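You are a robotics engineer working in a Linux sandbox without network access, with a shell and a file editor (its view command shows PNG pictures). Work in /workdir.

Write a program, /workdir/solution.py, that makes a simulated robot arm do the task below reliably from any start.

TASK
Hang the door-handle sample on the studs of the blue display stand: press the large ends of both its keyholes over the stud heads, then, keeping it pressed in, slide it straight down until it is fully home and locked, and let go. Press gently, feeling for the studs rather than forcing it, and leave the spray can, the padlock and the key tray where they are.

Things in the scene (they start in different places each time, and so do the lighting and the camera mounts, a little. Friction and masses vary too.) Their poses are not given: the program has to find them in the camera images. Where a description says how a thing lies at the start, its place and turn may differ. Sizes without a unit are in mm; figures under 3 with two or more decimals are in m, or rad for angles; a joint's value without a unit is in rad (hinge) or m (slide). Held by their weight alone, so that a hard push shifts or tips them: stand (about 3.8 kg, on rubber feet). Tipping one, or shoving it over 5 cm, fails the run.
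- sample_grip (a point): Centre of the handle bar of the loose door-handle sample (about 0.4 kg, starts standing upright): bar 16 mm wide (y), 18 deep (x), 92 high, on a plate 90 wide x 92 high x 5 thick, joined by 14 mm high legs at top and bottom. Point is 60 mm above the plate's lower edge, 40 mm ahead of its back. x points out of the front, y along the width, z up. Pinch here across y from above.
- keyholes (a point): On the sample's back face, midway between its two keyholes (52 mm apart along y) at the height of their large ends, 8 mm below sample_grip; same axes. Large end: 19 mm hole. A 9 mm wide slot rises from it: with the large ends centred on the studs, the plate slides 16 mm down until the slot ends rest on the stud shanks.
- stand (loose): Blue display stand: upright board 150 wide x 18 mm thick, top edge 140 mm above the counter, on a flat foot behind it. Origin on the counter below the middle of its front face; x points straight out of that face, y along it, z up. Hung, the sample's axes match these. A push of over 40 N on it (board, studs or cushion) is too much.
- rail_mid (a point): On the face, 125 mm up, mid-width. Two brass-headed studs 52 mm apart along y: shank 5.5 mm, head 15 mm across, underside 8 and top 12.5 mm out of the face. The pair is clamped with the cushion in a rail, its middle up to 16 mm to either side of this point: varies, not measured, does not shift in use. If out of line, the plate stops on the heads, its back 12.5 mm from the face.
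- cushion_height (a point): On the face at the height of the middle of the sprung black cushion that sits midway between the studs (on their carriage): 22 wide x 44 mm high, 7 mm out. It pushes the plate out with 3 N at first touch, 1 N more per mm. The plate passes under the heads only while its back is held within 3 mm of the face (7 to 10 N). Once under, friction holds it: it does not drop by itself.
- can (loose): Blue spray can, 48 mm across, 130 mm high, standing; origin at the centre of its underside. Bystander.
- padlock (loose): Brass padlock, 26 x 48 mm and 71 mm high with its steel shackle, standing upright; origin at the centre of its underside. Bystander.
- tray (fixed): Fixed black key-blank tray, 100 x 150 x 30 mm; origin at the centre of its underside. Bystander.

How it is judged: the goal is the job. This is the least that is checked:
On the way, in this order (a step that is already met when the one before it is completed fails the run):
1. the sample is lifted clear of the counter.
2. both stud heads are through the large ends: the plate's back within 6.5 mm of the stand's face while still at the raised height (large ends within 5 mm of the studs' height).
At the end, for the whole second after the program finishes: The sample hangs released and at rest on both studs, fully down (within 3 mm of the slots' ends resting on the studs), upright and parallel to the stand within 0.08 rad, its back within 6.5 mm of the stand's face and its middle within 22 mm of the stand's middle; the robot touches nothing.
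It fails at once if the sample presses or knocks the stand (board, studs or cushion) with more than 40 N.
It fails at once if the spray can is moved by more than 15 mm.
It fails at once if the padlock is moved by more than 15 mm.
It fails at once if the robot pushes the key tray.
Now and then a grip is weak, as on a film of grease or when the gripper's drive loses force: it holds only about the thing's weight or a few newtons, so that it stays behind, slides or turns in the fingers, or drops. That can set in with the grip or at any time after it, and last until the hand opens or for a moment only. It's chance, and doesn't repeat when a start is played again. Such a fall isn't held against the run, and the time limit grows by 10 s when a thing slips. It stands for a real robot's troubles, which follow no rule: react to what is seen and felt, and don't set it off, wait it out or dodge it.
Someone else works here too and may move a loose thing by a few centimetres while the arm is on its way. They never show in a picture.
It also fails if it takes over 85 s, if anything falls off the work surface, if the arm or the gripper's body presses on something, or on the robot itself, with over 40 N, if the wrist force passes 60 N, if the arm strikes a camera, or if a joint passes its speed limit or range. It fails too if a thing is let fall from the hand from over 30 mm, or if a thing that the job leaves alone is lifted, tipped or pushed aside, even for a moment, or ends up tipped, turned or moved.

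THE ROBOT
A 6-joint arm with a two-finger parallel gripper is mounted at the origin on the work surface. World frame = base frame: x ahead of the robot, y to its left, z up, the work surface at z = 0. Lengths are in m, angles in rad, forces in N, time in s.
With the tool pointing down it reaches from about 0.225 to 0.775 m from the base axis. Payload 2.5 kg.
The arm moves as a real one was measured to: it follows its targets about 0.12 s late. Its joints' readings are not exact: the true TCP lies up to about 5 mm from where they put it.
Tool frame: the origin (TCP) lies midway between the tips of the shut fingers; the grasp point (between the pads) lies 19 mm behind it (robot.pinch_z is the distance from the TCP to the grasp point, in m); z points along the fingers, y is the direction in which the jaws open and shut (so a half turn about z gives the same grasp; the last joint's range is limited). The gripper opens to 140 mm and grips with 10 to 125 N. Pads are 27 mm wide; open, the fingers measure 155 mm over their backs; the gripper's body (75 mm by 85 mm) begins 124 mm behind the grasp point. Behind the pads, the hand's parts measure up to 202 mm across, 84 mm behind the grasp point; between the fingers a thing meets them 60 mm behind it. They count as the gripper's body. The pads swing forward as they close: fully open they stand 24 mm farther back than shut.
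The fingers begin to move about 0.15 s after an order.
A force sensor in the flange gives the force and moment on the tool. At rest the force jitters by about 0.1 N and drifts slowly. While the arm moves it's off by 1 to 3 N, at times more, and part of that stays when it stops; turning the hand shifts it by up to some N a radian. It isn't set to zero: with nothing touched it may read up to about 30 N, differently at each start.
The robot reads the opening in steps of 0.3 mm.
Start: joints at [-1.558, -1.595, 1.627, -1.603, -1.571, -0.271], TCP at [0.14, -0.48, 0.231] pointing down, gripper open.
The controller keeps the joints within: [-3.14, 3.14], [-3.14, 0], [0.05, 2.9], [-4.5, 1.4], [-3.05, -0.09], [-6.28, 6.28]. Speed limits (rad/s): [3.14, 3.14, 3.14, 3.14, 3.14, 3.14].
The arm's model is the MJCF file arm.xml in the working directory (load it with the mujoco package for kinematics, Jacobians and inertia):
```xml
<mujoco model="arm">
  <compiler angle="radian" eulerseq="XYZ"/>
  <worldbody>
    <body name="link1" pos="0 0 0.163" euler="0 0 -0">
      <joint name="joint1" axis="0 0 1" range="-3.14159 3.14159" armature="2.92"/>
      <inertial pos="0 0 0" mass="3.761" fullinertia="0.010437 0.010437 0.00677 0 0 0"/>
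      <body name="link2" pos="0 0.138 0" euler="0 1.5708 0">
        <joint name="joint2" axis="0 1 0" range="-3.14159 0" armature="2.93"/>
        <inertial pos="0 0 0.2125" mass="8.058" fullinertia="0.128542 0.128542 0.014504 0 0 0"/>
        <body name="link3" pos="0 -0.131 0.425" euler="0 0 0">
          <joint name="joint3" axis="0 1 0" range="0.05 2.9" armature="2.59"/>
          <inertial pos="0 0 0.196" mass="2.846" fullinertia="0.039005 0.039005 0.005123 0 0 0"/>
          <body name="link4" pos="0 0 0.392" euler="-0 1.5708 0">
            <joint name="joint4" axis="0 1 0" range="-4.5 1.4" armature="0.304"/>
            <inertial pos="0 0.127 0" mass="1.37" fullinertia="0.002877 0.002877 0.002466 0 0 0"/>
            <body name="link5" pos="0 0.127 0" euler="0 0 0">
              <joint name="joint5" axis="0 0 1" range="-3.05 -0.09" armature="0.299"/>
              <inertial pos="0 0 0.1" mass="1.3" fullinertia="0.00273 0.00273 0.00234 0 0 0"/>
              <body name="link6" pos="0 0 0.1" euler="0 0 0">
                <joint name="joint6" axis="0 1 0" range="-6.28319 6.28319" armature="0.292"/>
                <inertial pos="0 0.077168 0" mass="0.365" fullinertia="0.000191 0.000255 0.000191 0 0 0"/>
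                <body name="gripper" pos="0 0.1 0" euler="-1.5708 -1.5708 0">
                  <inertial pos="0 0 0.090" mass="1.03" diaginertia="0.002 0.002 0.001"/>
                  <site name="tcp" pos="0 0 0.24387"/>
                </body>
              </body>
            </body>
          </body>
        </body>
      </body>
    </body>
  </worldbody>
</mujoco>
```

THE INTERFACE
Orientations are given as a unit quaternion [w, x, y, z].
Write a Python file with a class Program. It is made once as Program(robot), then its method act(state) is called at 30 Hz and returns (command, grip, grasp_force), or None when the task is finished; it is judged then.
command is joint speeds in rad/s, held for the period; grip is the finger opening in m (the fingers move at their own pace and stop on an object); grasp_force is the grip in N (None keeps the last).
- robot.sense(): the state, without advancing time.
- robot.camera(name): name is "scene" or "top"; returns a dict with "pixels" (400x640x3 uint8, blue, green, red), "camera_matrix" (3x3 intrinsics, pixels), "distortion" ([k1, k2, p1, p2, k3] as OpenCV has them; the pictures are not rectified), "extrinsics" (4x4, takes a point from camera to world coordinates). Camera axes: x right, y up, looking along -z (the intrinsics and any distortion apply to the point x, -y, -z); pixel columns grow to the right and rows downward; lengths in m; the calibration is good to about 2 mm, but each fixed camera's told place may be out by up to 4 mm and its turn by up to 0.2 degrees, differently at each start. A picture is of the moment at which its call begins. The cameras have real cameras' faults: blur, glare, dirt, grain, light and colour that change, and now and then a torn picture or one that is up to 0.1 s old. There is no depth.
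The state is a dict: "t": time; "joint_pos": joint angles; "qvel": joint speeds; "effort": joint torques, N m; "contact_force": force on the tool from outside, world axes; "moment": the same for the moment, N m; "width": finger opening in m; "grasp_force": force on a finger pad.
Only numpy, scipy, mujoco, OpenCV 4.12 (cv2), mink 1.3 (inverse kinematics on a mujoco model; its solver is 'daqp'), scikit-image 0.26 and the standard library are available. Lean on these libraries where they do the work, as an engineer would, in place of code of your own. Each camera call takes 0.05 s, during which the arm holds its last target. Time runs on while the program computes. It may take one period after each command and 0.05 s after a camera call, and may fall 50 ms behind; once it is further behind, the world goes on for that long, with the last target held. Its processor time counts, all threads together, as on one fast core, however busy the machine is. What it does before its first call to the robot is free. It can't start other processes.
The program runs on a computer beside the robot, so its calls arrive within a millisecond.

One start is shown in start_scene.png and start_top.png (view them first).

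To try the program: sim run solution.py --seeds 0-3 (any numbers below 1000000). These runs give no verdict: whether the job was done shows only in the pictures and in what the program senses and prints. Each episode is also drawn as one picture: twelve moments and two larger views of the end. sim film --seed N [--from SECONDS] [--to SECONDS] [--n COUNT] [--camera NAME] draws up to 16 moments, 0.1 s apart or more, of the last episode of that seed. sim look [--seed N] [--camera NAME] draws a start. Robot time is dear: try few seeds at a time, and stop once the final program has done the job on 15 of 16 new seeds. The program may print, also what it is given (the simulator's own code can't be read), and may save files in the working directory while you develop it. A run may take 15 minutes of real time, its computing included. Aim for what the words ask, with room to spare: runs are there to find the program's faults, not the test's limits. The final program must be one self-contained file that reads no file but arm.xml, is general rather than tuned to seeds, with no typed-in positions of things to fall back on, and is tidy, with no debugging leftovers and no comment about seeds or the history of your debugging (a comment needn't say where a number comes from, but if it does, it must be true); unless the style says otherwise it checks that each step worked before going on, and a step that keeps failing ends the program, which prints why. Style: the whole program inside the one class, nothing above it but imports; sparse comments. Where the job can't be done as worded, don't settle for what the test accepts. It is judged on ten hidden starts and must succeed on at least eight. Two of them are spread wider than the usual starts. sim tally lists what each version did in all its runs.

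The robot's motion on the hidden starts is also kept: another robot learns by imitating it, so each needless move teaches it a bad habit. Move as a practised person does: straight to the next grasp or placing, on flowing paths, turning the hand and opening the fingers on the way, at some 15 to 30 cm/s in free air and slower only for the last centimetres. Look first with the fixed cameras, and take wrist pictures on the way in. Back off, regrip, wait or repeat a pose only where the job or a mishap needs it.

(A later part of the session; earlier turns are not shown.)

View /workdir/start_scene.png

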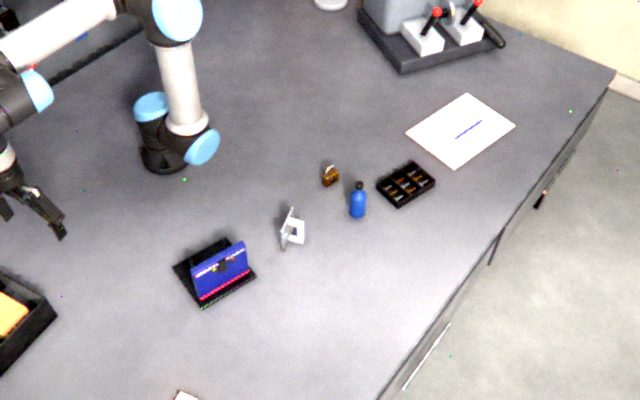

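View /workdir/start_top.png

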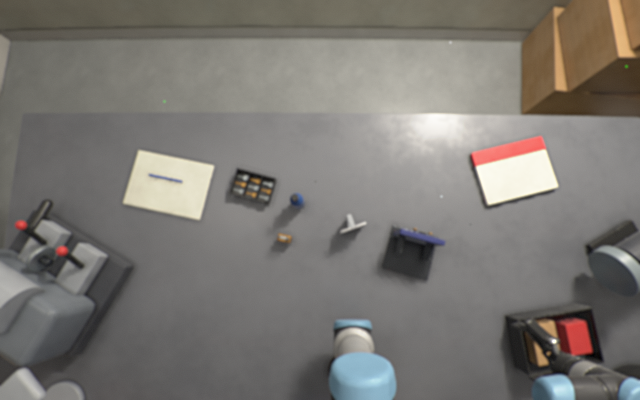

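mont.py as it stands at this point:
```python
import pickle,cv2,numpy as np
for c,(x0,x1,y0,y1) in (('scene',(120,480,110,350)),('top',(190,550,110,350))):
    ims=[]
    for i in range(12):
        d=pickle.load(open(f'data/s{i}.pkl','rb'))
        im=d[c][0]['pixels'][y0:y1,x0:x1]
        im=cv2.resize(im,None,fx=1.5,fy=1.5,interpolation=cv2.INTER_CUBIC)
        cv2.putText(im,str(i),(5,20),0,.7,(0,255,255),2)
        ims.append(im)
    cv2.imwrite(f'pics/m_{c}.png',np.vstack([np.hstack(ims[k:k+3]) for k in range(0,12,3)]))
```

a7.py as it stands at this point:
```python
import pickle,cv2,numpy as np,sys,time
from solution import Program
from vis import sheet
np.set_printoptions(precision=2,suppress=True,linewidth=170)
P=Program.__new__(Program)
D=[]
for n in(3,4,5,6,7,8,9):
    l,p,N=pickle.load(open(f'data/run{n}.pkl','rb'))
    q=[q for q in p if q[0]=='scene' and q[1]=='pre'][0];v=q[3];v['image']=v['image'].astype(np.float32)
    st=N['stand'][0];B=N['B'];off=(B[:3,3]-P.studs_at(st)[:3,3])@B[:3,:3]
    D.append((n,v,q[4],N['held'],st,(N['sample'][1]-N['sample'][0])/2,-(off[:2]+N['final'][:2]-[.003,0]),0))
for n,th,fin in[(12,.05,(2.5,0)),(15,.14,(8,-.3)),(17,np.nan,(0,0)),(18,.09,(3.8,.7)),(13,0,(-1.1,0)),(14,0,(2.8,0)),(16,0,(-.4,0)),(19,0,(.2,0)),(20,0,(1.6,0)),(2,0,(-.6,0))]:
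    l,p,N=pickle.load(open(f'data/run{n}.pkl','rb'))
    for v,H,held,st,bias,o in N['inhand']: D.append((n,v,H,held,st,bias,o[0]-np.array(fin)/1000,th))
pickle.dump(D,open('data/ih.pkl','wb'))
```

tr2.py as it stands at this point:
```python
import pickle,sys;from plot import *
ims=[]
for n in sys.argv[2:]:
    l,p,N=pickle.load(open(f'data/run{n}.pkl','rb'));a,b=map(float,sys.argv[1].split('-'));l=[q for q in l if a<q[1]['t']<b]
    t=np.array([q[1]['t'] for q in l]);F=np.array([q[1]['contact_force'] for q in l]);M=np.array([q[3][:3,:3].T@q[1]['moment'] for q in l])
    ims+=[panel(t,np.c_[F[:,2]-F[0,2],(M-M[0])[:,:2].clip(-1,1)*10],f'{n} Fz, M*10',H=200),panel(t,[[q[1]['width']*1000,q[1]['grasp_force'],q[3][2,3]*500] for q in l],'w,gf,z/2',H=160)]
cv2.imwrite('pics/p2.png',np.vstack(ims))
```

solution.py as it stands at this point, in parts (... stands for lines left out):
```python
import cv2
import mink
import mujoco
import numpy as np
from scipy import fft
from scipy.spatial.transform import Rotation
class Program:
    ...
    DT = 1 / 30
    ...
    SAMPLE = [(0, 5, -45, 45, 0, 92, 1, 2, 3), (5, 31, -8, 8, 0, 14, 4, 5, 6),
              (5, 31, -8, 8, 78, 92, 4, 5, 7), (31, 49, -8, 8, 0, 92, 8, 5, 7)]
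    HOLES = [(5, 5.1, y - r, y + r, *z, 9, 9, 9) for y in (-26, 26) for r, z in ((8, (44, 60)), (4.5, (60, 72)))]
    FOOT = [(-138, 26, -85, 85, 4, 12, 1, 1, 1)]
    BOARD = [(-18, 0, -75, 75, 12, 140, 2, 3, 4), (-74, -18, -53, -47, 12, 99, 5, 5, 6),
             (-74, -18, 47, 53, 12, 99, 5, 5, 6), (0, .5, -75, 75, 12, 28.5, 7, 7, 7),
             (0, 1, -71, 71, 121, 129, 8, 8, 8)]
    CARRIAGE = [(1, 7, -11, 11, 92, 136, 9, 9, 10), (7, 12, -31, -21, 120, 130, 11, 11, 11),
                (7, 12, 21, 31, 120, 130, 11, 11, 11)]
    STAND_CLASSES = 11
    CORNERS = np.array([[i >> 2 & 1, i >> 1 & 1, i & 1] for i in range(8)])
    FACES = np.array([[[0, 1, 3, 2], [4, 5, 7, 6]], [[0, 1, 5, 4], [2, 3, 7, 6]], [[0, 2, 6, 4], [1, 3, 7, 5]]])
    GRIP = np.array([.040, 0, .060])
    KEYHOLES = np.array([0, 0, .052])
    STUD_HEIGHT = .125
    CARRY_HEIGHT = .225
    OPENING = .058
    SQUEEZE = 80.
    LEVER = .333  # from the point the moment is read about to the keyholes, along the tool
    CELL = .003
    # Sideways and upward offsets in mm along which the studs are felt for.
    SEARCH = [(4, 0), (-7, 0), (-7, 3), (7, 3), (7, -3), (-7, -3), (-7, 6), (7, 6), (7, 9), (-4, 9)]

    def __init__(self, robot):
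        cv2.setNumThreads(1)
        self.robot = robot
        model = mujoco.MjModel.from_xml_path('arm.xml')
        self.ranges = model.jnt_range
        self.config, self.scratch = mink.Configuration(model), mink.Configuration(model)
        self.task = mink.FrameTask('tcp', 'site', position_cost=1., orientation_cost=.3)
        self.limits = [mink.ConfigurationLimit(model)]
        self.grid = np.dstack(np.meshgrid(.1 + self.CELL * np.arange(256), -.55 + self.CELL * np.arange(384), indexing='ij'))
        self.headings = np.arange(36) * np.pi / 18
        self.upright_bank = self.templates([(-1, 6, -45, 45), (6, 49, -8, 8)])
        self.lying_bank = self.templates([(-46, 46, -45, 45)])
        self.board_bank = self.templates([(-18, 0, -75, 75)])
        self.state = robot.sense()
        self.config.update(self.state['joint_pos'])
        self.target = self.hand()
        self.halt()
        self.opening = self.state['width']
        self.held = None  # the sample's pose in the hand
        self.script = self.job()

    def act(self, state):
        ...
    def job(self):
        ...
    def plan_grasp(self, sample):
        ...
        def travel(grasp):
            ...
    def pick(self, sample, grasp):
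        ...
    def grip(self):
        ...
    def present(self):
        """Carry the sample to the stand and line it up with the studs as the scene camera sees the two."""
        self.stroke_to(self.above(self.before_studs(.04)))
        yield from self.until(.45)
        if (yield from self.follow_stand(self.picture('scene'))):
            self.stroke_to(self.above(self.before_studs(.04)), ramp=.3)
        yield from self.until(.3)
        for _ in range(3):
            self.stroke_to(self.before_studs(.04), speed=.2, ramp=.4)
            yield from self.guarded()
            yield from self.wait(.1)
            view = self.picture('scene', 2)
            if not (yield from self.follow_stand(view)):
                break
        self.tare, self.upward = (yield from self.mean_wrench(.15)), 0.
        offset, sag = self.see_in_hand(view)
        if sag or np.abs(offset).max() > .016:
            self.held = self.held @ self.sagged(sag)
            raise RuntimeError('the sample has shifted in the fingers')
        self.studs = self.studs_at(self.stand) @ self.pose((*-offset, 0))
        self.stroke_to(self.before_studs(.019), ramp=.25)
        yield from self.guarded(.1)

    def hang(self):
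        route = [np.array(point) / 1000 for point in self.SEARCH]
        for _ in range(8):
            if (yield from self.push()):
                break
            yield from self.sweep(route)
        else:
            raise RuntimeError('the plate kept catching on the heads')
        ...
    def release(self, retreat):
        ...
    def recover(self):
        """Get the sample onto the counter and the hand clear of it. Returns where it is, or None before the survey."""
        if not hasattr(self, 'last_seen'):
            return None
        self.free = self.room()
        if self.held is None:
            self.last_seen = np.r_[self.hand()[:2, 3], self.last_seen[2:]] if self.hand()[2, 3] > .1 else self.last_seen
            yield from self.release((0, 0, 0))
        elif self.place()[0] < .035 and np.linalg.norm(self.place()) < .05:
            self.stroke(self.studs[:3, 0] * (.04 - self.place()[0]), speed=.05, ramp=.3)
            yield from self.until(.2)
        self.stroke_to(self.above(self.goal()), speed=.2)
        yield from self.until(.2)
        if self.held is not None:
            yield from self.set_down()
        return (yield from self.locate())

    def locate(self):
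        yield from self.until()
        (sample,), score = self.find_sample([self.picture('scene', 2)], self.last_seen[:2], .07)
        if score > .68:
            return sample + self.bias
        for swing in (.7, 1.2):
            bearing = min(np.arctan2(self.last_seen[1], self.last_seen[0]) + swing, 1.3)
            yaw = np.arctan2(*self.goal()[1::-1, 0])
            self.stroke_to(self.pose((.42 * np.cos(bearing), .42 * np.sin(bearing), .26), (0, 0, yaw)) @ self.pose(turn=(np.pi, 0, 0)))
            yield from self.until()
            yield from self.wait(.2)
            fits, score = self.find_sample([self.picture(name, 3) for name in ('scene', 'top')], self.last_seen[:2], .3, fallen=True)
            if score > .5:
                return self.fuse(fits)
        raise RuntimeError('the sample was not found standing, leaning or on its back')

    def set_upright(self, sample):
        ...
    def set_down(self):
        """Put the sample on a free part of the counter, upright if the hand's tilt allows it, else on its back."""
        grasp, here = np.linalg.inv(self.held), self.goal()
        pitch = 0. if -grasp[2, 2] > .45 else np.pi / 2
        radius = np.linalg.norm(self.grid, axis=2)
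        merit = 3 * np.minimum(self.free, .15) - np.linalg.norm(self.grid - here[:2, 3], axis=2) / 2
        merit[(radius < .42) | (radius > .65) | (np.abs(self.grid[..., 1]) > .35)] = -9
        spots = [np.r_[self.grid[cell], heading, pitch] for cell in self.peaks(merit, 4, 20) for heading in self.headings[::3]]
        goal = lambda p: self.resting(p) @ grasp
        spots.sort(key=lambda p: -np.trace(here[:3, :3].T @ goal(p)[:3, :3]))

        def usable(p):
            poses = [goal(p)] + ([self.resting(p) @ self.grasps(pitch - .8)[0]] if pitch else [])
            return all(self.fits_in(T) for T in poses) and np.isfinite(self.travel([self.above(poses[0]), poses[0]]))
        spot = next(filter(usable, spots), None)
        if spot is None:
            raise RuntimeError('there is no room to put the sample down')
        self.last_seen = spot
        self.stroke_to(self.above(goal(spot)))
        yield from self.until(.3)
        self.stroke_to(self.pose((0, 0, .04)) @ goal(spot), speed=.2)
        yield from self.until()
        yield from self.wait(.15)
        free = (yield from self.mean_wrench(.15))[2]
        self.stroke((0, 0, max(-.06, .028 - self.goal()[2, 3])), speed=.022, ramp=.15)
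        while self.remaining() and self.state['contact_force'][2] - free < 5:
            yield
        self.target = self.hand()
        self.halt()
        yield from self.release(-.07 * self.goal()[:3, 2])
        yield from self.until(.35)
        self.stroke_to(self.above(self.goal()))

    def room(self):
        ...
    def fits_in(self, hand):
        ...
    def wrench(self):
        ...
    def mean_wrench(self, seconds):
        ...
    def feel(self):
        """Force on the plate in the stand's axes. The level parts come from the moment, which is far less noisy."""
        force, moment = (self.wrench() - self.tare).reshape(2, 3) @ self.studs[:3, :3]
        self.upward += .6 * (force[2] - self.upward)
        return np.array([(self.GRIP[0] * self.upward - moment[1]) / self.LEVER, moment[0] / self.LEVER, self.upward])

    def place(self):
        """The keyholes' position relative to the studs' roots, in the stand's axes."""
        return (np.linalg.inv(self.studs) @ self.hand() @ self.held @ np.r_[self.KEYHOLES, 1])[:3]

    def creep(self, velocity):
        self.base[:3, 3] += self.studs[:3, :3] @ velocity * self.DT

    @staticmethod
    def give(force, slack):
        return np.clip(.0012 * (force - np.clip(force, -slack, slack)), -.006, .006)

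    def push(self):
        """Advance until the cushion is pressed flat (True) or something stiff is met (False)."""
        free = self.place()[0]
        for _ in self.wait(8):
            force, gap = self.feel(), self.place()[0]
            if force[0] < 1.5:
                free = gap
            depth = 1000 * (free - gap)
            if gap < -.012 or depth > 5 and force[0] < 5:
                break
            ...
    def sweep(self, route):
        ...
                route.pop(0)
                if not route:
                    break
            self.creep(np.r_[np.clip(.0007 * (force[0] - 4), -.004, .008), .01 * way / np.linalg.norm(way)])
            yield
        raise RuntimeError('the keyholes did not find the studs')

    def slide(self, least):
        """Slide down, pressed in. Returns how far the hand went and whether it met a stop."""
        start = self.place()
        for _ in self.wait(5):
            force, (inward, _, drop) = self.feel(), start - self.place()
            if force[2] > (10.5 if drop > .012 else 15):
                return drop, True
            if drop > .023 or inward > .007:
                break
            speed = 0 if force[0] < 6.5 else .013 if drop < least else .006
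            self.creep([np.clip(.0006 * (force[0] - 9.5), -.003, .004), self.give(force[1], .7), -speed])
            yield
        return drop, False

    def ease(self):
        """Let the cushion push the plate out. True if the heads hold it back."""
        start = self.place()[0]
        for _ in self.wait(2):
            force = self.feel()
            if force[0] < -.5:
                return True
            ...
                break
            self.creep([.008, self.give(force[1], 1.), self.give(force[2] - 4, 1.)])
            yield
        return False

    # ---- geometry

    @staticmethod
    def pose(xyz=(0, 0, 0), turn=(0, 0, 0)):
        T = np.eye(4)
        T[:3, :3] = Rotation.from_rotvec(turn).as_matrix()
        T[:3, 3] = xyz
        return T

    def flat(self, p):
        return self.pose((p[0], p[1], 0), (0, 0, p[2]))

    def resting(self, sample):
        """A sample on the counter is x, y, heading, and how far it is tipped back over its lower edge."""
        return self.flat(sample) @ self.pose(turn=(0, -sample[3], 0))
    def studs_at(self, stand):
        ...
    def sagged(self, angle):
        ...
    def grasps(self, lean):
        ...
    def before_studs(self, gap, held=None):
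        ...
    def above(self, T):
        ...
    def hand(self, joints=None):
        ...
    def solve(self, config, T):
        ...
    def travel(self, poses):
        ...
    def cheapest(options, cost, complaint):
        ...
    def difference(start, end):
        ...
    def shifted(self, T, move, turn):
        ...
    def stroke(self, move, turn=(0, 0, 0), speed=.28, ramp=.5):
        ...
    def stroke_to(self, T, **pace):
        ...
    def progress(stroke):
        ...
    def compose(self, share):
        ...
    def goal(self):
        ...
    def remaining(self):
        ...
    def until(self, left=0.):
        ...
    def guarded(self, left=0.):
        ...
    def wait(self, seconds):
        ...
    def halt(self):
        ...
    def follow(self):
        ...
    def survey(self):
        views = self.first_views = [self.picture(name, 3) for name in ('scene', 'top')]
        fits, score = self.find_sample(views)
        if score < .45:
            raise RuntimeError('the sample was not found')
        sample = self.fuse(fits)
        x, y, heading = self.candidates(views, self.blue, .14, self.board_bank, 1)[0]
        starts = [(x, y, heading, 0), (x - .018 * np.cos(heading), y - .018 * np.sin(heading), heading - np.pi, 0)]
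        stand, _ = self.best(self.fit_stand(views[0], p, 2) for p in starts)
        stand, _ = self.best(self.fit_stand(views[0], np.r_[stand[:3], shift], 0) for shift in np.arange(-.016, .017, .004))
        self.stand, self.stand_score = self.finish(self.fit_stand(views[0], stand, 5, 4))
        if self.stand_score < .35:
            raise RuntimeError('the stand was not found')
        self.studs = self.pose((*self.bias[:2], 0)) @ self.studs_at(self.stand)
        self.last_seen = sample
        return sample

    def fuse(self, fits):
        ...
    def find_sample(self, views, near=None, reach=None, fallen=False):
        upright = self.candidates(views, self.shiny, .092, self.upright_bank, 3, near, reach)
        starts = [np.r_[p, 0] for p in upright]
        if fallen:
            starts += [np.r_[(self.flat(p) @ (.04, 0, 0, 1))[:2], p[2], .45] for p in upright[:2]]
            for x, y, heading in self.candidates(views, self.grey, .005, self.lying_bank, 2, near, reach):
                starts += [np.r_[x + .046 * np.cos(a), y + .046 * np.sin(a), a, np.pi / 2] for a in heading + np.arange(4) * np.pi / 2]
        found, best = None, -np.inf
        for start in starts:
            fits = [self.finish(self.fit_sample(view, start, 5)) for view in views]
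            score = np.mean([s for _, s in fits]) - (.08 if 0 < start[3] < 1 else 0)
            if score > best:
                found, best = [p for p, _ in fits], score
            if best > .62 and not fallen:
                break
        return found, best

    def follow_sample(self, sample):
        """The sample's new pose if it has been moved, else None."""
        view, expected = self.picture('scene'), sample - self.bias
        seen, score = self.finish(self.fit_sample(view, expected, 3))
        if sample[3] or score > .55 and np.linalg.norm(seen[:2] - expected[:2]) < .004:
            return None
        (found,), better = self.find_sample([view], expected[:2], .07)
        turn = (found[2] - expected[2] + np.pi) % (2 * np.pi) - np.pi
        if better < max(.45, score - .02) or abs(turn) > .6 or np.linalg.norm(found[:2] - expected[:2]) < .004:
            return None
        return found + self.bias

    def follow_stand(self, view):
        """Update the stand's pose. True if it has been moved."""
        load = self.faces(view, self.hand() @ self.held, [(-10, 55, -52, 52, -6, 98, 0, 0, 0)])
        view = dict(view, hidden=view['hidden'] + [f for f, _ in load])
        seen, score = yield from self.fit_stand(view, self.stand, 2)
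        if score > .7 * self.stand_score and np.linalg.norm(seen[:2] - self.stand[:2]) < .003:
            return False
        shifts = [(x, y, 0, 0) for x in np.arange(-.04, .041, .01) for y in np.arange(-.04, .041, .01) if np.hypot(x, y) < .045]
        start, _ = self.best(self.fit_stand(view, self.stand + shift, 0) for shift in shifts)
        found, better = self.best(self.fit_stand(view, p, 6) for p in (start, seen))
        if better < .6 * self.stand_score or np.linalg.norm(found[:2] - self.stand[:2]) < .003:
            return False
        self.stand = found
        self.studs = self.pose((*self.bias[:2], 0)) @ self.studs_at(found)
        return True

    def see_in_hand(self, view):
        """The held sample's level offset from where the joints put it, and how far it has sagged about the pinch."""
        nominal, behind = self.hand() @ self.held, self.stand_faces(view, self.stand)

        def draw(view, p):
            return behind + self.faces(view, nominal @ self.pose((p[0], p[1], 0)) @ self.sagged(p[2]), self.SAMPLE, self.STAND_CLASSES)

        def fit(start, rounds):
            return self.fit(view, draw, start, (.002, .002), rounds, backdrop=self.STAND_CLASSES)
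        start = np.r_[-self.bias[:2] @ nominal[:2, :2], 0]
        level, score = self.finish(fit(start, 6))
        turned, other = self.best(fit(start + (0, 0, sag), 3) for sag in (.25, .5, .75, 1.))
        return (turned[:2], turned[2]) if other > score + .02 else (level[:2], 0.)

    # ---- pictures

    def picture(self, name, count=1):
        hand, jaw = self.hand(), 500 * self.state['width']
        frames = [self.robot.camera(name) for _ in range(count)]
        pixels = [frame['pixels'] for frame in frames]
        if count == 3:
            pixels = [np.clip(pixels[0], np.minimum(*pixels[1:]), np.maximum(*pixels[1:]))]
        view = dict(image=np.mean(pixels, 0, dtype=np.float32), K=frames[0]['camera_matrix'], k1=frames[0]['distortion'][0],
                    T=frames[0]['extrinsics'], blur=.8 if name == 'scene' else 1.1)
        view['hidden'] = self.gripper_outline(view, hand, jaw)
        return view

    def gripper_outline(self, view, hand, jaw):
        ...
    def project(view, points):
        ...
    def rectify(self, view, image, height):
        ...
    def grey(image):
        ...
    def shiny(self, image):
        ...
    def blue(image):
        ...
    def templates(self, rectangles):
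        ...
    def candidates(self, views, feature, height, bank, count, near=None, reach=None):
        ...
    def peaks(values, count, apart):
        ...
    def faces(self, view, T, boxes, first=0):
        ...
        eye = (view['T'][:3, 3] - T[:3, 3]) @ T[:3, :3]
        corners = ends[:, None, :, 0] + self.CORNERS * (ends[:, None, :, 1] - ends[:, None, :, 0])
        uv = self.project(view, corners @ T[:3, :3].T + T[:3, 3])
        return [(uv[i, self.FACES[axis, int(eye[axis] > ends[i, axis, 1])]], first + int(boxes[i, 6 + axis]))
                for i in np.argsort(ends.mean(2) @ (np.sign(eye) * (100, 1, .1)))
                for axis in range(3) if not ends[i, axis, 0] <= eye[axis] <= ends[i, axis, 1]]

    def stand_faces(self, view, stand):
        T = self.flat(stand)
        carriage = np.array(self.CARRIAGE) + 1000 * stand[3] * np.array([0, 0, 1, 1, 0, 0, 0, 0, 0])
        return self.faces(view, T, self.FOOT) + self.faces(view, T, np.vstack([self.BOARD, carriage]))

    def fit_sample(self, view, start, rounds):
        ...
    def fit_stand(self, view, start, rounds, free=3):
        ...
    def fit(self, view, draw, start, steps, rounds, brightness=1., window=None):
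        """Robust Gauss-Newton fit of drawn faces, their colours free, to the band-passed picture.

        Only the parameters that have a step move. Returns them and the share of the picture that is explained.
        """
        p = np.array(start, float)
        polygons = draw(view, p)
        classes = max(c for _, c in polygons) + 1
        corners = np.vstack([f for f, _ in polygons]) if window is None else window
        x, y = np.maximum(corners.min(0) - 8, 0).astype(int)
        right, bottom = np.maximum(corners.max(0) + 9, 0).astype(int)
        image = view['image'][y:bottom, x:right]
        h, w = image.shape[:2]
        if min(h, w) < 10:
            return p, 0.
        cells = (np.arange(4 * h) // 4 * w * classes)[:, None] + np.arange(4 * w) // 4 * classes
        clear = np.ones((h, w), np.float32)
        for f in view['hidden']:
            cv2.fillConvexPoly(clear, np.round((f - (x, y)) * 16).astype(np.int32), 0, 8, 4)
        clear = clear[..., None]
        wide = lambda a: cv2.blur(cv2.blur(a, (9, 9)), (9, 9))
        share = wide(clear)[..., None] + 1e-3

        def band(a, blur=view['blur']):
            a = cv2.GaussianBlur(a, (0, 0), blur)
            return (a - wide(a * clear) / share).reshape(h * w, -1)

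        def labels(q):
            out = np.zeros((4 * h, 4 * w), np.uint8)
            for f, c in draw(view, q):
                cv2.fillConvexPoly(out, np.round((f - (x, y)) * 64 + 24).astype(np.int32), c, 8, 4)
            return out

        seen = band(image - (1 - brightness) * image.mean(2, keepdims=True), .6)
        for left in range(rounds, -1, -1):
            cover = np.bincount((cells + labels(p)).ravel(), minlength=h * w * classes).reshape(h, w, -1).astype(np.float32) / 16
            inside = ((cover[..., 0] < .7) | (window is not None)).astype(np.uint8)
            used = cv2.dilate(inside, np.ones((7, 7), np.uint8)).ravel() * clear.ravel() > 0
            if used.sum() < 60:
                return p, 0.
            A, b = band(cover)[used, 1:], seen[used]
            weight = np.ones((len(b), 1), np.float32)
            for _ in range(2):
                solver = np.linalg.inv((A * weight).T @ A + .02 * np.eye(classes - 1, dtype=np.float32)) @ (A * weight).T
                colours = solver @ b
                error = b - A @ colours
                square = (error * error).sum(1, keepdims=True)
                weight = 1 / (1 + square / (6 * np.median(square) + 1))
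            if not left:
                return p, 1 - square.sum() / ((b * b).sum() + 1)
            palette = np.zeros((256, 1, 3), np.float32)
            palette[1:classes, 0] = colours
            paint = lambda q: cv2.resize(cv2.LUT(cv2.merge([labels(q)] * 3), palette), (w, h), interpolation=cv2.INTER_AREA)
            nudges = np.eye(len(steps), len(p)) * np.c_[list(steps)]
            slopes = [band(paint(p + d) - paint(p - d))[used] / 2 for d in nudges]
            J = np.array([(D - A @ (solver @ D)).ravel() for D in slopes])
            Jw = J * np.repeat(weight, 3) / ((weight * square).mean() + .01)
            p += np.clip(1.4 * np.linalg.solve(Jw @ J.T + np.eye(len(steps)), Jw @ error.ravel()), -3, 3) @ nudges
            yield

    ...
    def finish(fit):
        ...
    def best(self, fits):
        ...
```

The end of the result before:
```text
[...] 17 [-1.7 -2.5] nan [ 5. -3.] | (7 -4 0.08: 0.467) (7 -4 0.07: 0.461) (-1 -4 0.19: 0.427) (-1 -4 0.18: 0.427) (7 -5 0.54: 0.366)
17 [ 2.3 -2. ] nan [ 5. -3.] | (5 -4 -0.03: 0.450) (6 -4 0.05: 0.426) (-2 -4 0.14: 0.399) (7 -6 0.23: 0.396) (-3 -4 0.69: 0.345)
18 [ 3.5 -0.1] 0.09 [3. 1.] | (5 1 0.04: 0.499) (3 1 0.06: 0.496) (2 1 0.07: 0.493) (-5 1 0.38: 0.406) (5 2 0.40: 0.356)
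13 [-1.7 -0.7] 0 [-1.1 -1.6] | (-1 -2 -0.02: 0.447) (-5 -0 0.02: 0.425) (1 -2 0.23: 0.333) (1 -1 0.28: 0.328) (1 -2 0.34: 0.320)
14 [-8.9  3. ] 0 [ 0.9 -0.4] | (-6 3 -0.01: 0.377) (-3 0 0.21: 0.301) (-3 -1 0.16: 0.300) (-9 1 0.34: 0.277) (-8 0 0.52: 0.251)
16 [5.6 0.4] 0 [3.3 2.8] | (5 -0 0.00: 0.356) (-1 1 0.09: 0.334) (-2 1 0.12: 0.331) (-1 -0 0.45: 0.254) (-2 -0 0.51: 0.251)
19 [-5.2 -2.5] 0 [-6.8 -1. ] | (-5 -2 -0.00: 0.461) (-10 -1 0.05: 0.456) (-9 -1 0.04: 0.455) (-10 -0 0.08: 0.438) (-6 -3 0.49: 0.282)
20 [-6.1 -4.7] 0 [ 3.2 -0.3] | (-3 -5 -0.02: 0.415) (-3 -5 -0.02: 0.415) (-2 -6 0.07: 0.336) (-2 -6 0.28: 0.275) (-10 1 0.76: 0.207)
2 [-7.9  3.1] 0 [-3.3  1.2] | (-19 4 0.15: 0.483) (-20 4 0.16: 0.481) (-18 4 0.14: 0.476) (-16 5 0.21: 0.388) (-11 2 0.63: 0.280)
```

```bash
cd /workdir; python3 - <<'E'
s=open('solution.py').read()
def rep(a,b):
    global s
    assert s.count(a)==1,a
    s=s.replace(a,b)
def between(a,b,new):
    global s
    i=s.index(a);j=s.index(b,i);s=s[:i]+new+s[j:]
rep("return p, 1 - square.sum() / ((b * b).sum() + 1)","return p, 1 - np.sqrt(square).sum() / (np.linalg.norm(b, axis=1).sum() + 1)")
between("    def see_in_hand","    # ---- pictures",'''    def see_in_hand(self, view):
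        """The held sample's level offset from where the joints put it, and how far it has sagged about the pinch."""
        nominal, behind = self.hand() @ self.held, self.stand_faces(view, self.stand)
        expected = np.r_[-self.bias[:2] @ nominal[:2, :2], 0]

        def sample(p):
            return self.faces(view, nominal @ self.pose((p[0], p[1], 0)) @ self.sagged(p[2]), self.SAMPLE, self.STAND_CLASSES)
        window = np.vstack([f for sag in (0, .6) for f, _ in sample(expected + (0, 0, sag))])

        def fit(start, rounds, free=3):
            p, score = yield from self.fit(view, lambda _, p: behind + sample(p), start, (.002, .002, .04)[:free], rounds, window=window)
            return p, score - .01 * ((p[0] - expected[0]) / .009) ** 2
        starts = [self.best(fit(expected + (x, 0, sag), 0) for x in (-.007, -.002, .003)) for sag in (0, .12, .25, .45, .7)]
        level, score = self.finish(fit(starts[0][0], 5, 2))
        turned, other = self.best(fit(p, 4) for p, _ in sorted(starts[1:], key=lambda start: -start[1])[:2])
        found = turned if other > score + .005 and turned[2] > 0 else level
        return found[:2], found[2]

''')
between("        self.tare, self.upward = (yield","    def hang",'''        offset, sag = self.see_in_hand(view)
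        self.studs = self.studs_at(self.stand) @ self.pose((*-offset, 0))
        # The wrist takes out most of a sag. A little is left, since too much would hold the plate off by its lower edge.
        left = sag if sag < .07 else .04
        self.held = self.held @ self.sagged(sag) @ self.pose(self.KEYHOLES, (0, left, 0)) @ self.pose(-self.KEYHOLES)
        if sag > .4 or np.abs(offset).max() > .018 or not np.isfinite(self.travel([self.before_studs(.02)])):
            raise RuntimeError('the sample has shifted in the fingers')
        if left < sag:
            self.stroke_to(self.before_studs(.03), ramp=.35)
            yield from self.guarded()
            yield from self.wait(.2)
        self.tare, self.upward = (yield from self.mean_wrench(.1)), 0.
        self.stroke_to(self.before_studs(.02), ramp=.25)
        yield from self.guarded(.1)

''')
rep("yield from self.wait(.1)\n            view","yield from self.wait(.15)\n            view")
between("    SEARCH =","\n\n    def __init__","    SEARCH = [(0, 9), (-3.5, 9), (-3.5, -3), (3.5, -3), (3.5, 9), (7, 6), (7, -1), (-7, -1), (-7, 6)]")
rep("    LEVER = .333  # from the point the moment is read about to the keyholes, along the tool\n","    MOMENT_POINT = (0, 0, -.325, 1)  # in the hand's frame: the point about which the moment is read\n")
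between("        return np.array([(self.GRIP[0]","\n\n    def place","""        arm = self.place() - (np.linalg.inv(self.studs) @ self.hand() @ self.MOMENT_POINT)[:3]
        return np.array([(moment[1] + arm[0] * self.upward) / arm[2], (arm[1] * self.upward - moment[0]) / arm[2], self.upward])""")
between("    def slide","    def ease",'''    def slide(self, least):
        """Slide down, pressed in. Returns how far the hand went and whether it met a stop."""
        start, drag = self.place(), 0.
        for _ in self.wait(5):
            force, (inward, _, drop) = self.feel(), start - self.place()
            drag += (1 if drop < .003 else .08) * (force[2] - drag)
            if force[2] > 16 or drop > .012 and force[2] > max(drag + 3, 9):
                return drop, True
            if drop > .023 or inward > .007:
                break
            speed = 0 if force[0] < 6 else .013 if drop < least and force[2] < 10 else .006
            self.creep([np.clip(.0008 * (force[0] - 9.5), -.003, .004), self.give(force[1], .7), -speed])
            yield
        return drop, False

''')
rep("self.pose((0, 0, .04)) @ goal(spot), speed=.2","self.pose((0, 0, .03)) @ goal(spot), speed=.2")
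rep("hand, jaw = self.hand(), 500 * self.state['width']","hand, jaw = self.pose((*-self.bias[:2], 0)) @ self.hand(), 500 * self.state['width']")
rep("        self.script = self.job()","        self.bias = np.zeros(4)\n        self.script = self.job()")
open('solution.py','w').write(s)
E
cat > t3.py <<'E'
import pickle,time,numpy as np,cv2,glob,sys
from solution import Program
np.set_printoptions(precision=2,suppress=True,linewidth=170)
class R:
    pinch_z=.0188
    def __init__(s,i): s.d=pickle.load(open(f'data/s{i}.pkl','rb'));s.n=0
    def sense(s): return s.d['st']
    def camera(s,c): s.n+=1;return s.d[c][s.n%5]
P=Program(R(0))
if sys.argv[1]=='a':
  for n,v,H,held,st,bias,tr,th in pickle.load(open('data/ih.pkl','rb')):
    P.hand=lambda:H;P.held=held;P.stand=st;P.bias=bias;v['hidden']=P.gripper_outline(v,P.pose((*-bias[:2],0))@H,7.5)
    t=time.time();o=P.see_in_hand(v);print(n,tr*1000,th,o[0]*1000,round(o[1],2),round(time.time()-t,2))
  sys.exit()
rng=np.random.default_rng(0)
for n in [2,3,4,5,6,7,8,9,12,13,14,15,16,17,18,19,20]:
    l,p,N=pickle.load(open(f'data/run{n}.pkl','rb'))
    def V(q):
        v=q[3];v['image']=v['image'].astype(np.float32);v['hidden']=P.gripper_outline(v,q[4],500*q[2]['width']);return v
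    vs=[V(q) for q in p[:2]]
    if sys.argv[1]=='b':
        c=P.candidates(vs,P.shiny,.092,P.upright_bank,4)
        print(n,[np.array([P.finish(P.fit_sample(v,np.r_[k,0],5))[1] for v in vs]) for k in c])
        for q in p[2:4]:
            v=V(q);c=P.candidates([v],P.shiny,.092,P.upright_bank,3,P.find_sample(vs)[0][0][:2],.07);r=[P.finish(P.fit_sample(v,np.r_[k,0],5)) for k in c]
            b=max(r,key=lambda r:r[1]) if q is p[2] else P.finish(P.fit_sample(v,b[0],3))
            w=[]
            for a in np.arange(8)*.785:
                e=b[0]+[.015*np.cos(a),.015*np.sin(a),0,0];f=P.finish(P.fit_sample(v,e,3))
                if np.linalg.norm(f[0][:2]-e[:2])<.004:w.append(f[1])
            print('    look z',round(q[4][2,3],3),'true',round(b[1],2),'cands',[(round(float(k[1]),2),round(np.linalg.norm(k[0][:2]-b[0][:2])*1000)) for k in r],'stuck',np.array(w))
    else:
        P.picture=lambda name,c:vs[name=='top'];P.find_sample0=P.find_sample
        P.find_sample=lambda v:(P.find_sample0(v)[0],1);P.survey();del P.find_sample
        st=P.stand.copy();o=[];held=[q[6] for q in l if q[6] is not None][0] if n>10 or n==2 else N['held']
        for q in [q for q in p if q[0]=='scene' and (q[1] in('carry','pre') or 'present' in q[1] or (q[1]=='' and .012<q[2]['width']<.02))][:2]:
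            v=V(q);P.hand=lambda:q[4];P.held=held;P.stand=st.copy();t=time.time();m=P.finish(P.follow_stand(v));o.append((m,round(time.time()-t,2)))
            for k in range(2):
                a=rng.uniform(0,6.28);P.stand=st+np.r_[np.cos(a),np.sin(a),0,0]*rng.uniform(.015,.035);t=time.time();m=P.finish(P.follow_stand(v));o.append((m,((P.stand-st)*1000).round().tolist()[:3],round(time.time()-t,1)))
        print(n,round(P.stand_score,2),o)
E
export OMP_NUM_THREADS=1; python3 t3.py a > o1 2>&1 & python3 t3.py b > o2 2>&1 & python3 t3.py c > o3 2>&1; wait; tail -n 60 o1 o2 o3
```

```text
==> o1 <==
3 [-3.26 -1.94] 0 [-3.72 -1.82] 0.0 0.22
4 [-7.33 -1.63] 0 [-6.84 -4.54] 0.0 0.21
5 [-4.84 -6.45] 0 [-5.78 -6.99] 0.0 0.21
6 [-2.83  1.45] 0 [-2.94  0.05] 0.0 0.2
7 [-2.92  1.97] 0 [-2.53  1.22] 0.0 0.21
8 [-5.05 -3.65] 0 [-6.61 -5.91] 0.0 0.23
9 [-6.05  3.25] 0 [-5.9   3.61] 0.0 0.22
12 [ 6.5  -2.78] 0.05 [ 5.13 -2.52] 0.05 0.21
15 [ 2.   -0.25] 0.14 [3.39 0.14] 0.1 0.2
17 [-2.67 -2.92] nan [ 3.9  -4.38] 0.11 0.27
17 [-1.74 -2.48] nan [ 6.55 -4.03] 0.08 0.22
17 [ 2.27 -1.96] nan [ 4.68 -3.63] 0.0 0.22
18 [ 3.53 -0.13] 0.09 [3.7  0.82] 0.05 0.2
13 [-1.68 -0.66] 0 [-2.17 -1.33] 0.0 0.21
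14 [-8.93  3.  ] 0 [-6.47  3.47] 0.0 0.22
16 [5.58 0.44] 0 [ 5.45 -0.31] 0.0 0.21
19 [-5.25 -2.48] 0 [-5.2  -2.24] 0.0 0.21
20 [-6.08 -4.72] 0 [-3.76 -4.96] 0.0 0.22
2 [-7.88  3.13] 0 [-8.04  2.59] 0.0 0.22

==> o2 <==
2 [array([0.56, 0.58], dtype=float32), array([0.31, 0.41], dtype=float32), array([0.07, 0.31], dtype=float32), array([0.19, 0.26], dtype=float32)]
    look z 0.193 true 0.62 cands [(0.62, 0), (0.35, 49), (0.15, 43)] stuck [0.44 0.18]
    look z 0.148 true 0.54 cands [(0.2, 41), (0.25, 52), (0.53, 1)] stuck [0.38 0.07 0.18]
3 [array([0.55, 0.66], dtype=float32), array([0.21, 0.52], dtype=float32), array([0.12, 0.17], dtype=float32), array([0.19, 0.25], dtype=float32)]
    look z 0.191 true 0.54 cands [(0.54, 0), (0.19, 8), (0.21, 53)] stuck []
    look z 0.125 true 0.39 cands [(0.15, 41), (0.35, 3), (0.18, 72)] stuck [0.32 0.22]
4 [array([0.55, 0.64], dtype=float32), array([0.2 , 0.44], dtype=float32), array([0.12, 0.12], dtype=float32), array([0.2 , 0.44], dtype=float32)]
    look z 0.19 true 0.55 cands [(0.55, 0), (0.2, 42), (0.2, 69)] stuck [0.19]
    look z 0.149 true 0.5 cands [(0.21, 40), (0.2, 11), (0.5, 0)] stuck [0.22 0.29]
5 [array([0.41, 0.73], dtype=float32), array([0.22, 0.46], dtype=float32), array([0.07, 0.21], dtype=float32), array([0.2 , 0.14], dtype=float32)]
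    look z 0.19 true 0.38 cands [(0.38, 0), (0.17, 38), (0.09, 65)] stuck [0.13 0.09]
    look z 0.149 true 0.35 cands [(0.2, 39), (0.34, 0), (0.09, 65)] stuck [0.11 0.11]
6 [array([0.42, 0.63], dtype=float32), array([0.29, 0.34], dtype=float32), array([0.24, 0.35], dtype=float32), array([0.04, 0.14], dtype=float32)]
    look z 0.19 true 0.41 cands [(0.41, 0), (0.34, 56), (0.25, 19)] stuck [0.31 0.15 0.21 0.23]
    look z 0.149 true 0.39 cands [(0.32, 56), (0.39, 1), (0.24, 19)] stuck [0.32 0.13]
7 [array([0.48, 0.7 ], dtype=float32), array([0.28, 0.49], dtype=float32), array([-0.01,  0.3 ], dtype=float32), array([0.16, 0.1 ], dtype=float32)]
    look z 0.19 true 0.28 cands [(0.28, 0), (0.15, 17), (0.19, 18)] stuck [0.14 0.21]
    look z 0.149 true 0.23 cands [(0.21, 2), (0.22, 54), (0.19, 14)] stuck [0.1  0.2  0.24 0.06]
8 [array([0.51, 0.69], dtype=float32), array([0.22, 0.35], dtype=float32), array([0.14, 0.42], dtype=float32), array([0.06, 0.34], dtype=float32)]
    look z 0.19 true 0.51 cands [(0.51, 0), (0.12, 51), (0.19, 14)] stuck [0.19 0.22 0.26]
    look z 0.125 true 0.48 cands [(0.48, 0), (0.31, 48), (0.19, 38)] stuck [0.13]
9 [array([0.49, 0.45], dtype=float32), array([0.21, 0.37], dtype=float32), array([0.36, 0.2 ], dtype=float32), array([0.08, 0.18], dtype=float32)]
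    look z 0.191 true 0.46 cands [(0.46, 0), (0.2, 49), (0.25, 11)] stuck [0.14 0.24 0.04 0.26]
    look z 0.125 true 0.43 cands [(0.43, 0), (0.14, 20), (0.26, 38)] stuck [0.11 0.23 0.04 0.23]
12 [array([0.42, 0.65], dtype=float32), array([0.13, 0.21], dtype=float32), array([0.1 , 0.12], dtype=float32), array([0.1 , 0.24], dtype=float32)]
    look z 0.193 true 0.42 cands [(0.42, 0), (0.23, 48), (0.19, 11)] stuck [0.14 0.27 0.12 0.18 0.2 ]
    look z 0.15 true 0.42 cands [(0.42, 0), (0.21, 12), (0.22, 41)] stuck [0.15 0.28 0.14 0.19 0.21]
13 [array([0.45, 0.68], dtype=float32), array([0.2 , 0.35], dtype=float32), array([0.12, 0.3 ], dtype=float32), array([0.12, 0.33], dtype=float32)]
    look z 0.194 true 0.52 cands [(0.52, 0), (0.23, 15), (0.46, 4)] stuck [0.16 0.2  0.21 0.33]
    look z 0.148 true 0.48 cands [(0.49, 0), (0.0, 31), (0.0, 54)] stuck [0.17 0.16 0.28 0.28 0.2  0.19]
14 [array([0.48, 0.6 ], dtype=float32), array([0.17, 0.46], dtype=float32), array([0.18, 0.04], dtype=float32), array([0.05, 0.18], dtype=float32)]
    look z 0.194 true 0.47 cands [(0.47, 0), (0.21, 11), (0.26, 9)] stuck [0.15]
    look z 0.15 true 0.47 cands [(0.47, 0), (0.22, 11), (0.26, 9)] stuck [0.14]
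15 [array([0.53, 0.64], dtype=float32), array([0.3, 0.5], dtype=float32), array([0.22, 0.27], dtype=float32), array([0.44, 0.26], dtype=float32)]
    look z 0.194 true 0.53 cands [(0.53, 0), (0.28, 49), (0.23, 11)] stuck [0.23 0.33 0.19]
    look z 0.15 true 0.52 cands [(0.52, 0), (0.31, 49), (0.24, 11)] stuck [0.22 0.33]
16 [array([0.48, 0.69], dtype=float32), array([0.38, 0.43], dtype=float32), array([0.05, 0.32], dtype=float32), array([0.45, 0.69], dtype=float32)]
    look z 0.193 true 0.41 cands [(0.41, 0), (0.35, 50), (0.34, 5)] stuck [0.21]
    look z 0.148 true 0.26 cands [(0.19, 49), (0.26, 0), (0.11, 46)] stuck [0.2  0.11 0.25 0.06]
17 [array([0.49, 0.63], dtype=float32), array([0.2 , 0.56], dtype=float32), array([0.24, 0.32], dtype=float32), array([0.13, 0.26], dtype=float32)]
    look z 0.194 true 0.49 cands [(0.49, 0), (0.29, 43), (0.21, 13)] stuck [0.23 0.19 0.39 0.2  0.14]
    look z 0.15 true 0.53 cands [(0.53, 0), (0.31, 44), (0.26, 40)] stuck [0.23 0.11]
18 [array([0.38, 0.7 ], dtype=float32), array([0.33, 0.52], dtype=float32), array([0.12, 0.28], dtype=float32), array([0.04, 0.26], dtype=float32)]
    look z 0.193 true 0.31 cands [(0.31, 0), (0.08, 36), (0.18, 13)] stuck [0.11 0.17 0.2  0.28 0.18 0.17]
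    look z 0.148 true 0.23 cands [(0.23, 3), (0.13, 11), (0.08, 37)] stuck [0.19 0.16 0.24 0.15 0.13 0.1 ]
19 [array([0.4 , 0.59], dtype=float32), array([0.26, 0.33], dtype=float32), array([0.03, 0.28], dtype=float32), array([0.13, 0.31], dtype=float32)]
    look z 0.193 true 0.41 cands [(0.41, 0), (0.15, 41), (0.09, 62)] stuck [0.21 0.11 0.14 0.14]
    look z 0.15 true 0.33 cands [(0.32, 2), (0.26, 49), (0.15, 41)] stuck [0.15 0.14 0.38 0.11 0.13 0.11 0.13]
20 [array([0.47, 0.66], dtype=float32), array([0.27, 0.4 ], dtype=float32), array([0.2 , 0.33], dtype=float32), array([0.05, 0.32], dtype=float32)]
    look z 0.193 true 0.47 cands [(0.3, 54), (0.47, 0), (0.21, 43)] stuck [0.43]
    look z 0.148 true 0.41 cands [(0.2, 59), (0.2, 45), (0.38, 2)] stuck [0.14 0.18 0.35]

==> o3 <==
2 0.6 [(False, 0.03), (True, [0.0, 0.0, 1.0], 0.6), (True, [0.0, 1.0, 5.0], 0.6), (False, 0.03), (True, [0.0, 0.0, -1.0], 0.6), (True, [0.0, 0.0, -2.0], 0.6)]
3 0.6 [(False, 0.03), (True, [-0.0, 0.0, 7.0], 0.6), (True, [-0.0, 0.0, 9.0], 0.6), (False, 0.03), (True, [-0.0, 0.0, 8.0], 0.6), (True, [-0.0, 0.0, 9.0], 0.6)]
4 0.63 [(False, 0.03), (True, [-0.0, 0.0, 8.0], 0.6), (True, [-0.0, 0.0, 9.0], 0.6), (False, 0.03), (True, [-0.0, 0.0, 5.0], 0.6), (True, [-0.0, 0.0, 4.0], 0.6)]
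5 0.36 [(False, 0.03), (True, [-0.0, 0.0, -3.0], 0.6), (True, [-0.0, -0.0, -4.0], 0.6), (False, 0.03), (True, [1.0, 0.0, -9.0], 0.6), (True, [1.0, 0.0, -7.0], 0.6)]
6 0.59 [(False, 0.03), (True, [0.0, 0.0, 0.0], 0.6), (True, [0.0, 0.0, 0.0], 0.6), (False, 0.03), (True, [-0.0, 0.0, 2.0], 0.6), (True, [-0.0, 0.0, 2.0], 0.6)]
7 0.63 [(False, 0.03), (True, [-0.0, 0.0, 7.0], 0.6), (True, [-0.0, 0.0, 5.0], 0.6), (False, 0.03), (True, [-0.0, 0.0, 10.0], 0.5), (True, [-0.0, 0.0, 7.0], 0.6)]
8 0.57 [(False, 0.04), (True, [-0.0, 0.0, 3.0], 0.6), (True, [-0.0, 0.0, 3.0], 0.7), (False, 0.04), (True, [-0.0, 0.0, 3.0], 0.6), (True, [-0.0, 0.0, 3.0], 0.6)]
9 0.48 [(False, 0.04), (True, [-0.0, 0.0, -3.0], 0.6), (True, [-0.0, 0.0, -3.0], 0.6), (False, 0.04), (True, [0.0, 0.0, -2.0], 0.6), (True, [-0.0, 0.0, -2.0], 0.6)]
12 0.48 [(False, 0.03), (True, [-0.0, 1.0, -1.0], 0.6), (True, [0.0, 1.0, -2.0], 0.6), (False, 0.03), (True, [2.0, 1.0, -24.0], 0.5), (True, [1.0, 1.0, -19.0], 0.6)]
13 0.51 [(False, 0.03), (True, [-0.0, 0.0, -0.0], 0.6), (True, [-0.0, 0.0, -0.0], 0.6), (False, 0.03), (True, [1.0, 0.0, -3.0], 0.6), (True, [1.0, 0.0, -5.0], 0.6)]
14 0.36 [(False, 0.04), (True, [0.0, -0.0, -2.0], 0.7), (True, [0.0, -0.0, -2.0], 0.7), (False, 0.04), (True, [0.0, -0.0, 1.0], 0.6), (True, [0.0, -0.0, 0.0], 0.7)]
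15 0.52 [(False, 0.03), (True, [1.0, 0.0, -3.0], 0.5), (True, [1.0, 0.0, -3.0], 0.6), (False, 0.03), (True, [1.0, 0.0, -6.0], 0.5), (True, [1.0, 1.0, -6.0], 0.5)]
16 0.47 [(False, 0.03), (True, [-0.0, 0.0, 1.0], 0.6), (True, [-0.0, 0.0, 1.0], 0.6), (False, 0.03), (True, [0.0, 1.0, -6.0], 0.6), (True, [0.0, 0.0, -3.0], 0.6)]
17 0.61 [(False, 0.04), (True, [0.0, 0.0, 0.0], 0.6), (True, [0.0, 0.0, 1.0], 0.6), (False, 0.03), (True, [0.0, 0.0, 3.0], 0.6), (True, [0.0, 0.0, 3.0], 0.6)]
18 0.53 [(False, 0.03), (True, [0.0, 0.0, 1.0], 0.6), (True, [0.0, 1.0, -1.0], 0.6), (False, 0.03), (True, [1.0, 0.0, -7.0], 0.5), (True, [1.0, 0.0, -7.0], 0.5)]
19 0.62 [(False, 0.03), (True, [-0.0, 0.0, 4.0], 0.6), (True, [-0.0, 0.0, 4.0], 0.6), (False, 0.03), (True, [-0.0, 1.0, 5.0], 0.5), (True, [-0.0, 0.0, 5.0], 0.6)]
20 0.58 [(False, 0.04), (True, [-0.0, 0.0, 1.0], 0.6), (True, [-0.0, 0.0, 1.0], 0.7), (False, 0.03), (True, [-0.0, 0.0, 3.0], 0.6), (True, [-0.0, 0.0, 4.0], 0.6)]
```

```bash
cd /workdir; cat > ed.py <<'E'
s=open('solution.py').read()
def rep(a,b):
    global s
    assert s.count(a)==1,a
    s=s.replace(a,b)
def between(a,b,new):
    global s
    i=s.index(a);j=s.index(b,i);s=s[:i]+new+s[j:]
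def save(): open('solution.py','w').write(s)
E
python3 - <<'E'
from ed import *
between("    def follow_sample","    def follow_stand",'''    def follow_sample(self, sample):
        """The sample's new pose if it has been moved, else None. Its look when it was found is sought in a fresh picture."""
        (before, found), view, reach = self.sighting, self.picture('scene'), 24
        outline = [f for f, _ in self.faces(before, self.resting(found), self.SAMPLE)]
        x, y, w, h = cv2.boundingRect(np.vstack(outline).astype(np.int32))
        x, y, w, h = x - 4, y - 4, w + 8, h + 8

        def crop(view, margin):
            size = (w + 2 * margin, h + 2 * margin)
            grey = cv2.getRectSubPix(self.grey(view['image']), size, (x + (w - 1) / 2, y + (h - 1) / 2))
            clear = 1 - self.mask(view['hidden'], (x - margin, y - margin), size)
            detail = grey - cv2.blur(grey * clear, (9, 9)) / (cv2.blur(clear, (9, 9)) + 1e-3)
            return np.tanh(detail / (2 * np.abs(detail[clear > 0]).mean() + 1)) * clear, clear
        (old, keep), (new, clear) = crop(before, 0), crop(view, reach)
        keep *= cv2.dilate(self.mask(outline, (x, y), (w, h)), np.ones((5, 5)))
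        match = lambda a, b: cv2.matchTemplate(a, b, cv2.TM_CCORR)
        likeness = match(new, old * keep) / np.sqrt(np.abs(match(new * new, keep) * match(clear, old * old * keep)) + (.05 * keep.sum()) ** 2)
        shift = np.array(next(self.peaks(likeness, 1, 0))[::-1]) - reach
        centre = (self.resting(found) @ (.015, 0, .06, 1))[:3]
        scale = (self.project(view, centre + .01 * np.eye(3)[:2]) - self.project(view, centre)) / .01
        guess = found + np.r_[np.linalg.solve(scale.T, shift), 0, 0]
        if likeness.max() < .35 or np.linalg.norm((guess + self.bias - sample)[:2]) < .007:
            return None
        seen, _ = self.finish(self.fit_sample(view, guess, 3))
        move = seen - found if np.linalg.norm((seen - guess)[:2]) < .004 else guess - found
        return np.r_[(found + self.bias + move)[:2], sample[2] + (move[2] if abs(move[2]) > .1 else 0), sample[3]]

''')
rep('''        clear = np.ones((h, w), np.float32)
        for f in view['hidden']:
            cv2.fillConvexPoly(clear, np.round((f - (x, y)) * 16).astype(np.int32), 0, 8, 4)
        clear = clear[..., None]
''','''        clear = 1 - self.mask(view['hidden'], (x, y), (w, h))[..., None]
''')
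rep('''    def stand_faces''','''    @staticmethod
    def mask(polygons, corner, size):
        out = np.zeros(size[::-1], np.float32)
        for polygon in polygons:
            cv2.fillConvexPoly(out, np.round((polygon - corner) * 16).astype(np.int32), 1, 8, 4)
        return out

    def stand_faces''')
rep('''        return found, best
''','''        self.sighting = views[0], found[0]
        return found, best
''')
rep("if best > .62 and not fallen","if best > .5 and not fallen")
rep("if score < .45:\n            raise RuntimeError('the sample was not found')","if score < .3:\n            raise RuntimeError('the sample was not found')")
rep("self.stand_score < .35","self.stand_score < .2")
rep("(.08 if 0 < start[3] < 1 else 0)","(.05 if 0 < start[3] < 1 else 0)")
rep("        if score > .68:\n","        if score > .36 and np.cos(sample[2] - self.last_seen[2]) > .95 and np.linalg.norm(sample[:2] - self.last_seen[:2]) < .025:\n")
rep("            if score > .5:\n","            if score > .36:\n")
rep("self.last_seen[:2], .07)","self.last_seen[:2], .04)")
rep("np.r_[self.hand()[:2, 3], self.last_seen[2:]] if self.hand()[2, 3] > .1 else self.last_seen","self.last_seen if near else np.r_[self.hand()[:2, 3], 0, 0]")
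rep("            self.last_seen = self.last_seen if near","            near = np.linalg.norm(self.hand()[:2, 3] - self.last_seen[:2]) < .07\n            self.last_seen = self.last_seen if near")
rep("        shift = np.array(next(self.peaks(likeness, 1, 0))[::-1]) - reach\n","        _, best, _, peak = cv2.minMaxLoc(likeness)\n")
rep("np.linalg.solve(scale.T, shift)","np.linalg.solve(scale.T, np.subtract(peak, reach))")
rep("likeness.max() < .35","best < .35")
save()
E
cat > t4.py <<'E'
import pickle,time,numpy as np,cv2,glob,sys
exec(open('solution.py').read().replace("        if best < .35","        L=likeness.copy();cv2.circle(L,peak,4,-1,-1);print('   %.2f/%.2f'%(best,L.max()),np.subtract(peak,reach),end=' ')\n        if best < .35"))
np.set_printoptions(precision=1,suppress=True,linewidth=170)
class R:
    pinch_z=.0188
    def __init__(s,i): s.d=pickle.load(open(f'data/s{i}.pkl','rb'));s.n=0
    def sense(s): return s.d['st']
P=Program(R(0))
for n in [2,3,4,5,6,7,8,9,12,13,14,15,16,17,18,19,20]:
    l,p,N=pickle.load(open(f'data/run{n}.pkl','rb'))
    def V(q):
        v=q[3];v['image']=v['image'].astype(np.float32);v['hidden']=P.gripper_outline(v,P.pose((*-P.bias[:2],0))@q[4],500*q[2]['width']);return v
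    vs=[V(q) for q in p[:2]];s=P.fuse(P.find_sample(vs)[0]);print(n,end='')
    for q in p[2:4]:
        v=V(q);P.picture=lambda n:v;t=time.time();m=P.follow_sample(s);print(None if m is None else (m-s)*1000,round(time.time()-t,2),end='')
    print()
E
OMP_NUM_THREADS=1 python3 t4.py
```

```text
2   0.94/0.35 [3 5] [16.8 -8.8  0.   0. ] 0.02   0.94/0.43 [3 5] [16.8 -8.3  0.   0. ] 0.02
3   0.91/0.34 [ 1 -6] [-12.5  20.7   0.    0. ] 0.02   0.81/0.34 [ 1 -6] [-12.5  23.    0.    0. ] 0.02
4   0.96/0.31 [0 0] None 0.0   0.93/0.34 [0 0] None 0.0
5   0.90/0.29 [0 0] None 0.0   0.90/0.27 [0 0] None 0.0
6   0.95/0.60 [0 0] None 0.0   0.92/0.58 [0 0] None 0.0
7   0.96/0.35 [0 0] None 0.0   0.90/0.31 [0 0] None 0.0
8   0.91/0.47 [ 5 -1] [ 8.6 12.5  0.   0. ] 0.02   0.85/0.49 [ 5 -1] [ 9.9 13.7  0.   0. ] 0.02
9   0.92/0.50 [-8 -1] [-19.4 -10.9   0.    0. ] 0.02   0.89/0.51 [-8 -1] [-19.1 -11.    0.    0. ] 0.02
12   0.93/0.45 [0 0] None 0.0   0.92/0.47 [0 0] None 0.0
13   0.79/0.29 [-11   3] [-17.  -26.3   0.    0. ] 0.02   0.74/0.37 [-11   3] [-16.1 -26.5   0.    0. ] 0.02
14   0.92/0.49 [0 0] None 0.0   0.92/0.48 [0 0] None 0.0
15   0.97/0.45 [0 0] None 0.0   0.96/0.44 [0 0] None 0.0
16   0.84/0.44 [5 4] [19.5 -3.5  0.   0. ] 0.02   0.70/0.43 [5 4] [18.1 -3.5  0.   0. ] 0.02
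17   0.95/0.48 [0 0] None 0.0   0.95/0.52 [0 0] None 0.0
18   0.80/0.38 [12  1] [29.9 17.1  0.   0. ] 0.02   0.73/0.34 [12  1] [30.1 17.6  0.   0. ] 0.02
19   0.97/0.37 [0 0] None 0.0   0.97/0.42 [0 0] None 0.0
20   0.93/0.28 [-3 -6] [-21.6  15.4   0.    0. ] 0.02   0.90/0.34 [-3 -6] [-22.3  16.9   0.    0. ] 0.02
```

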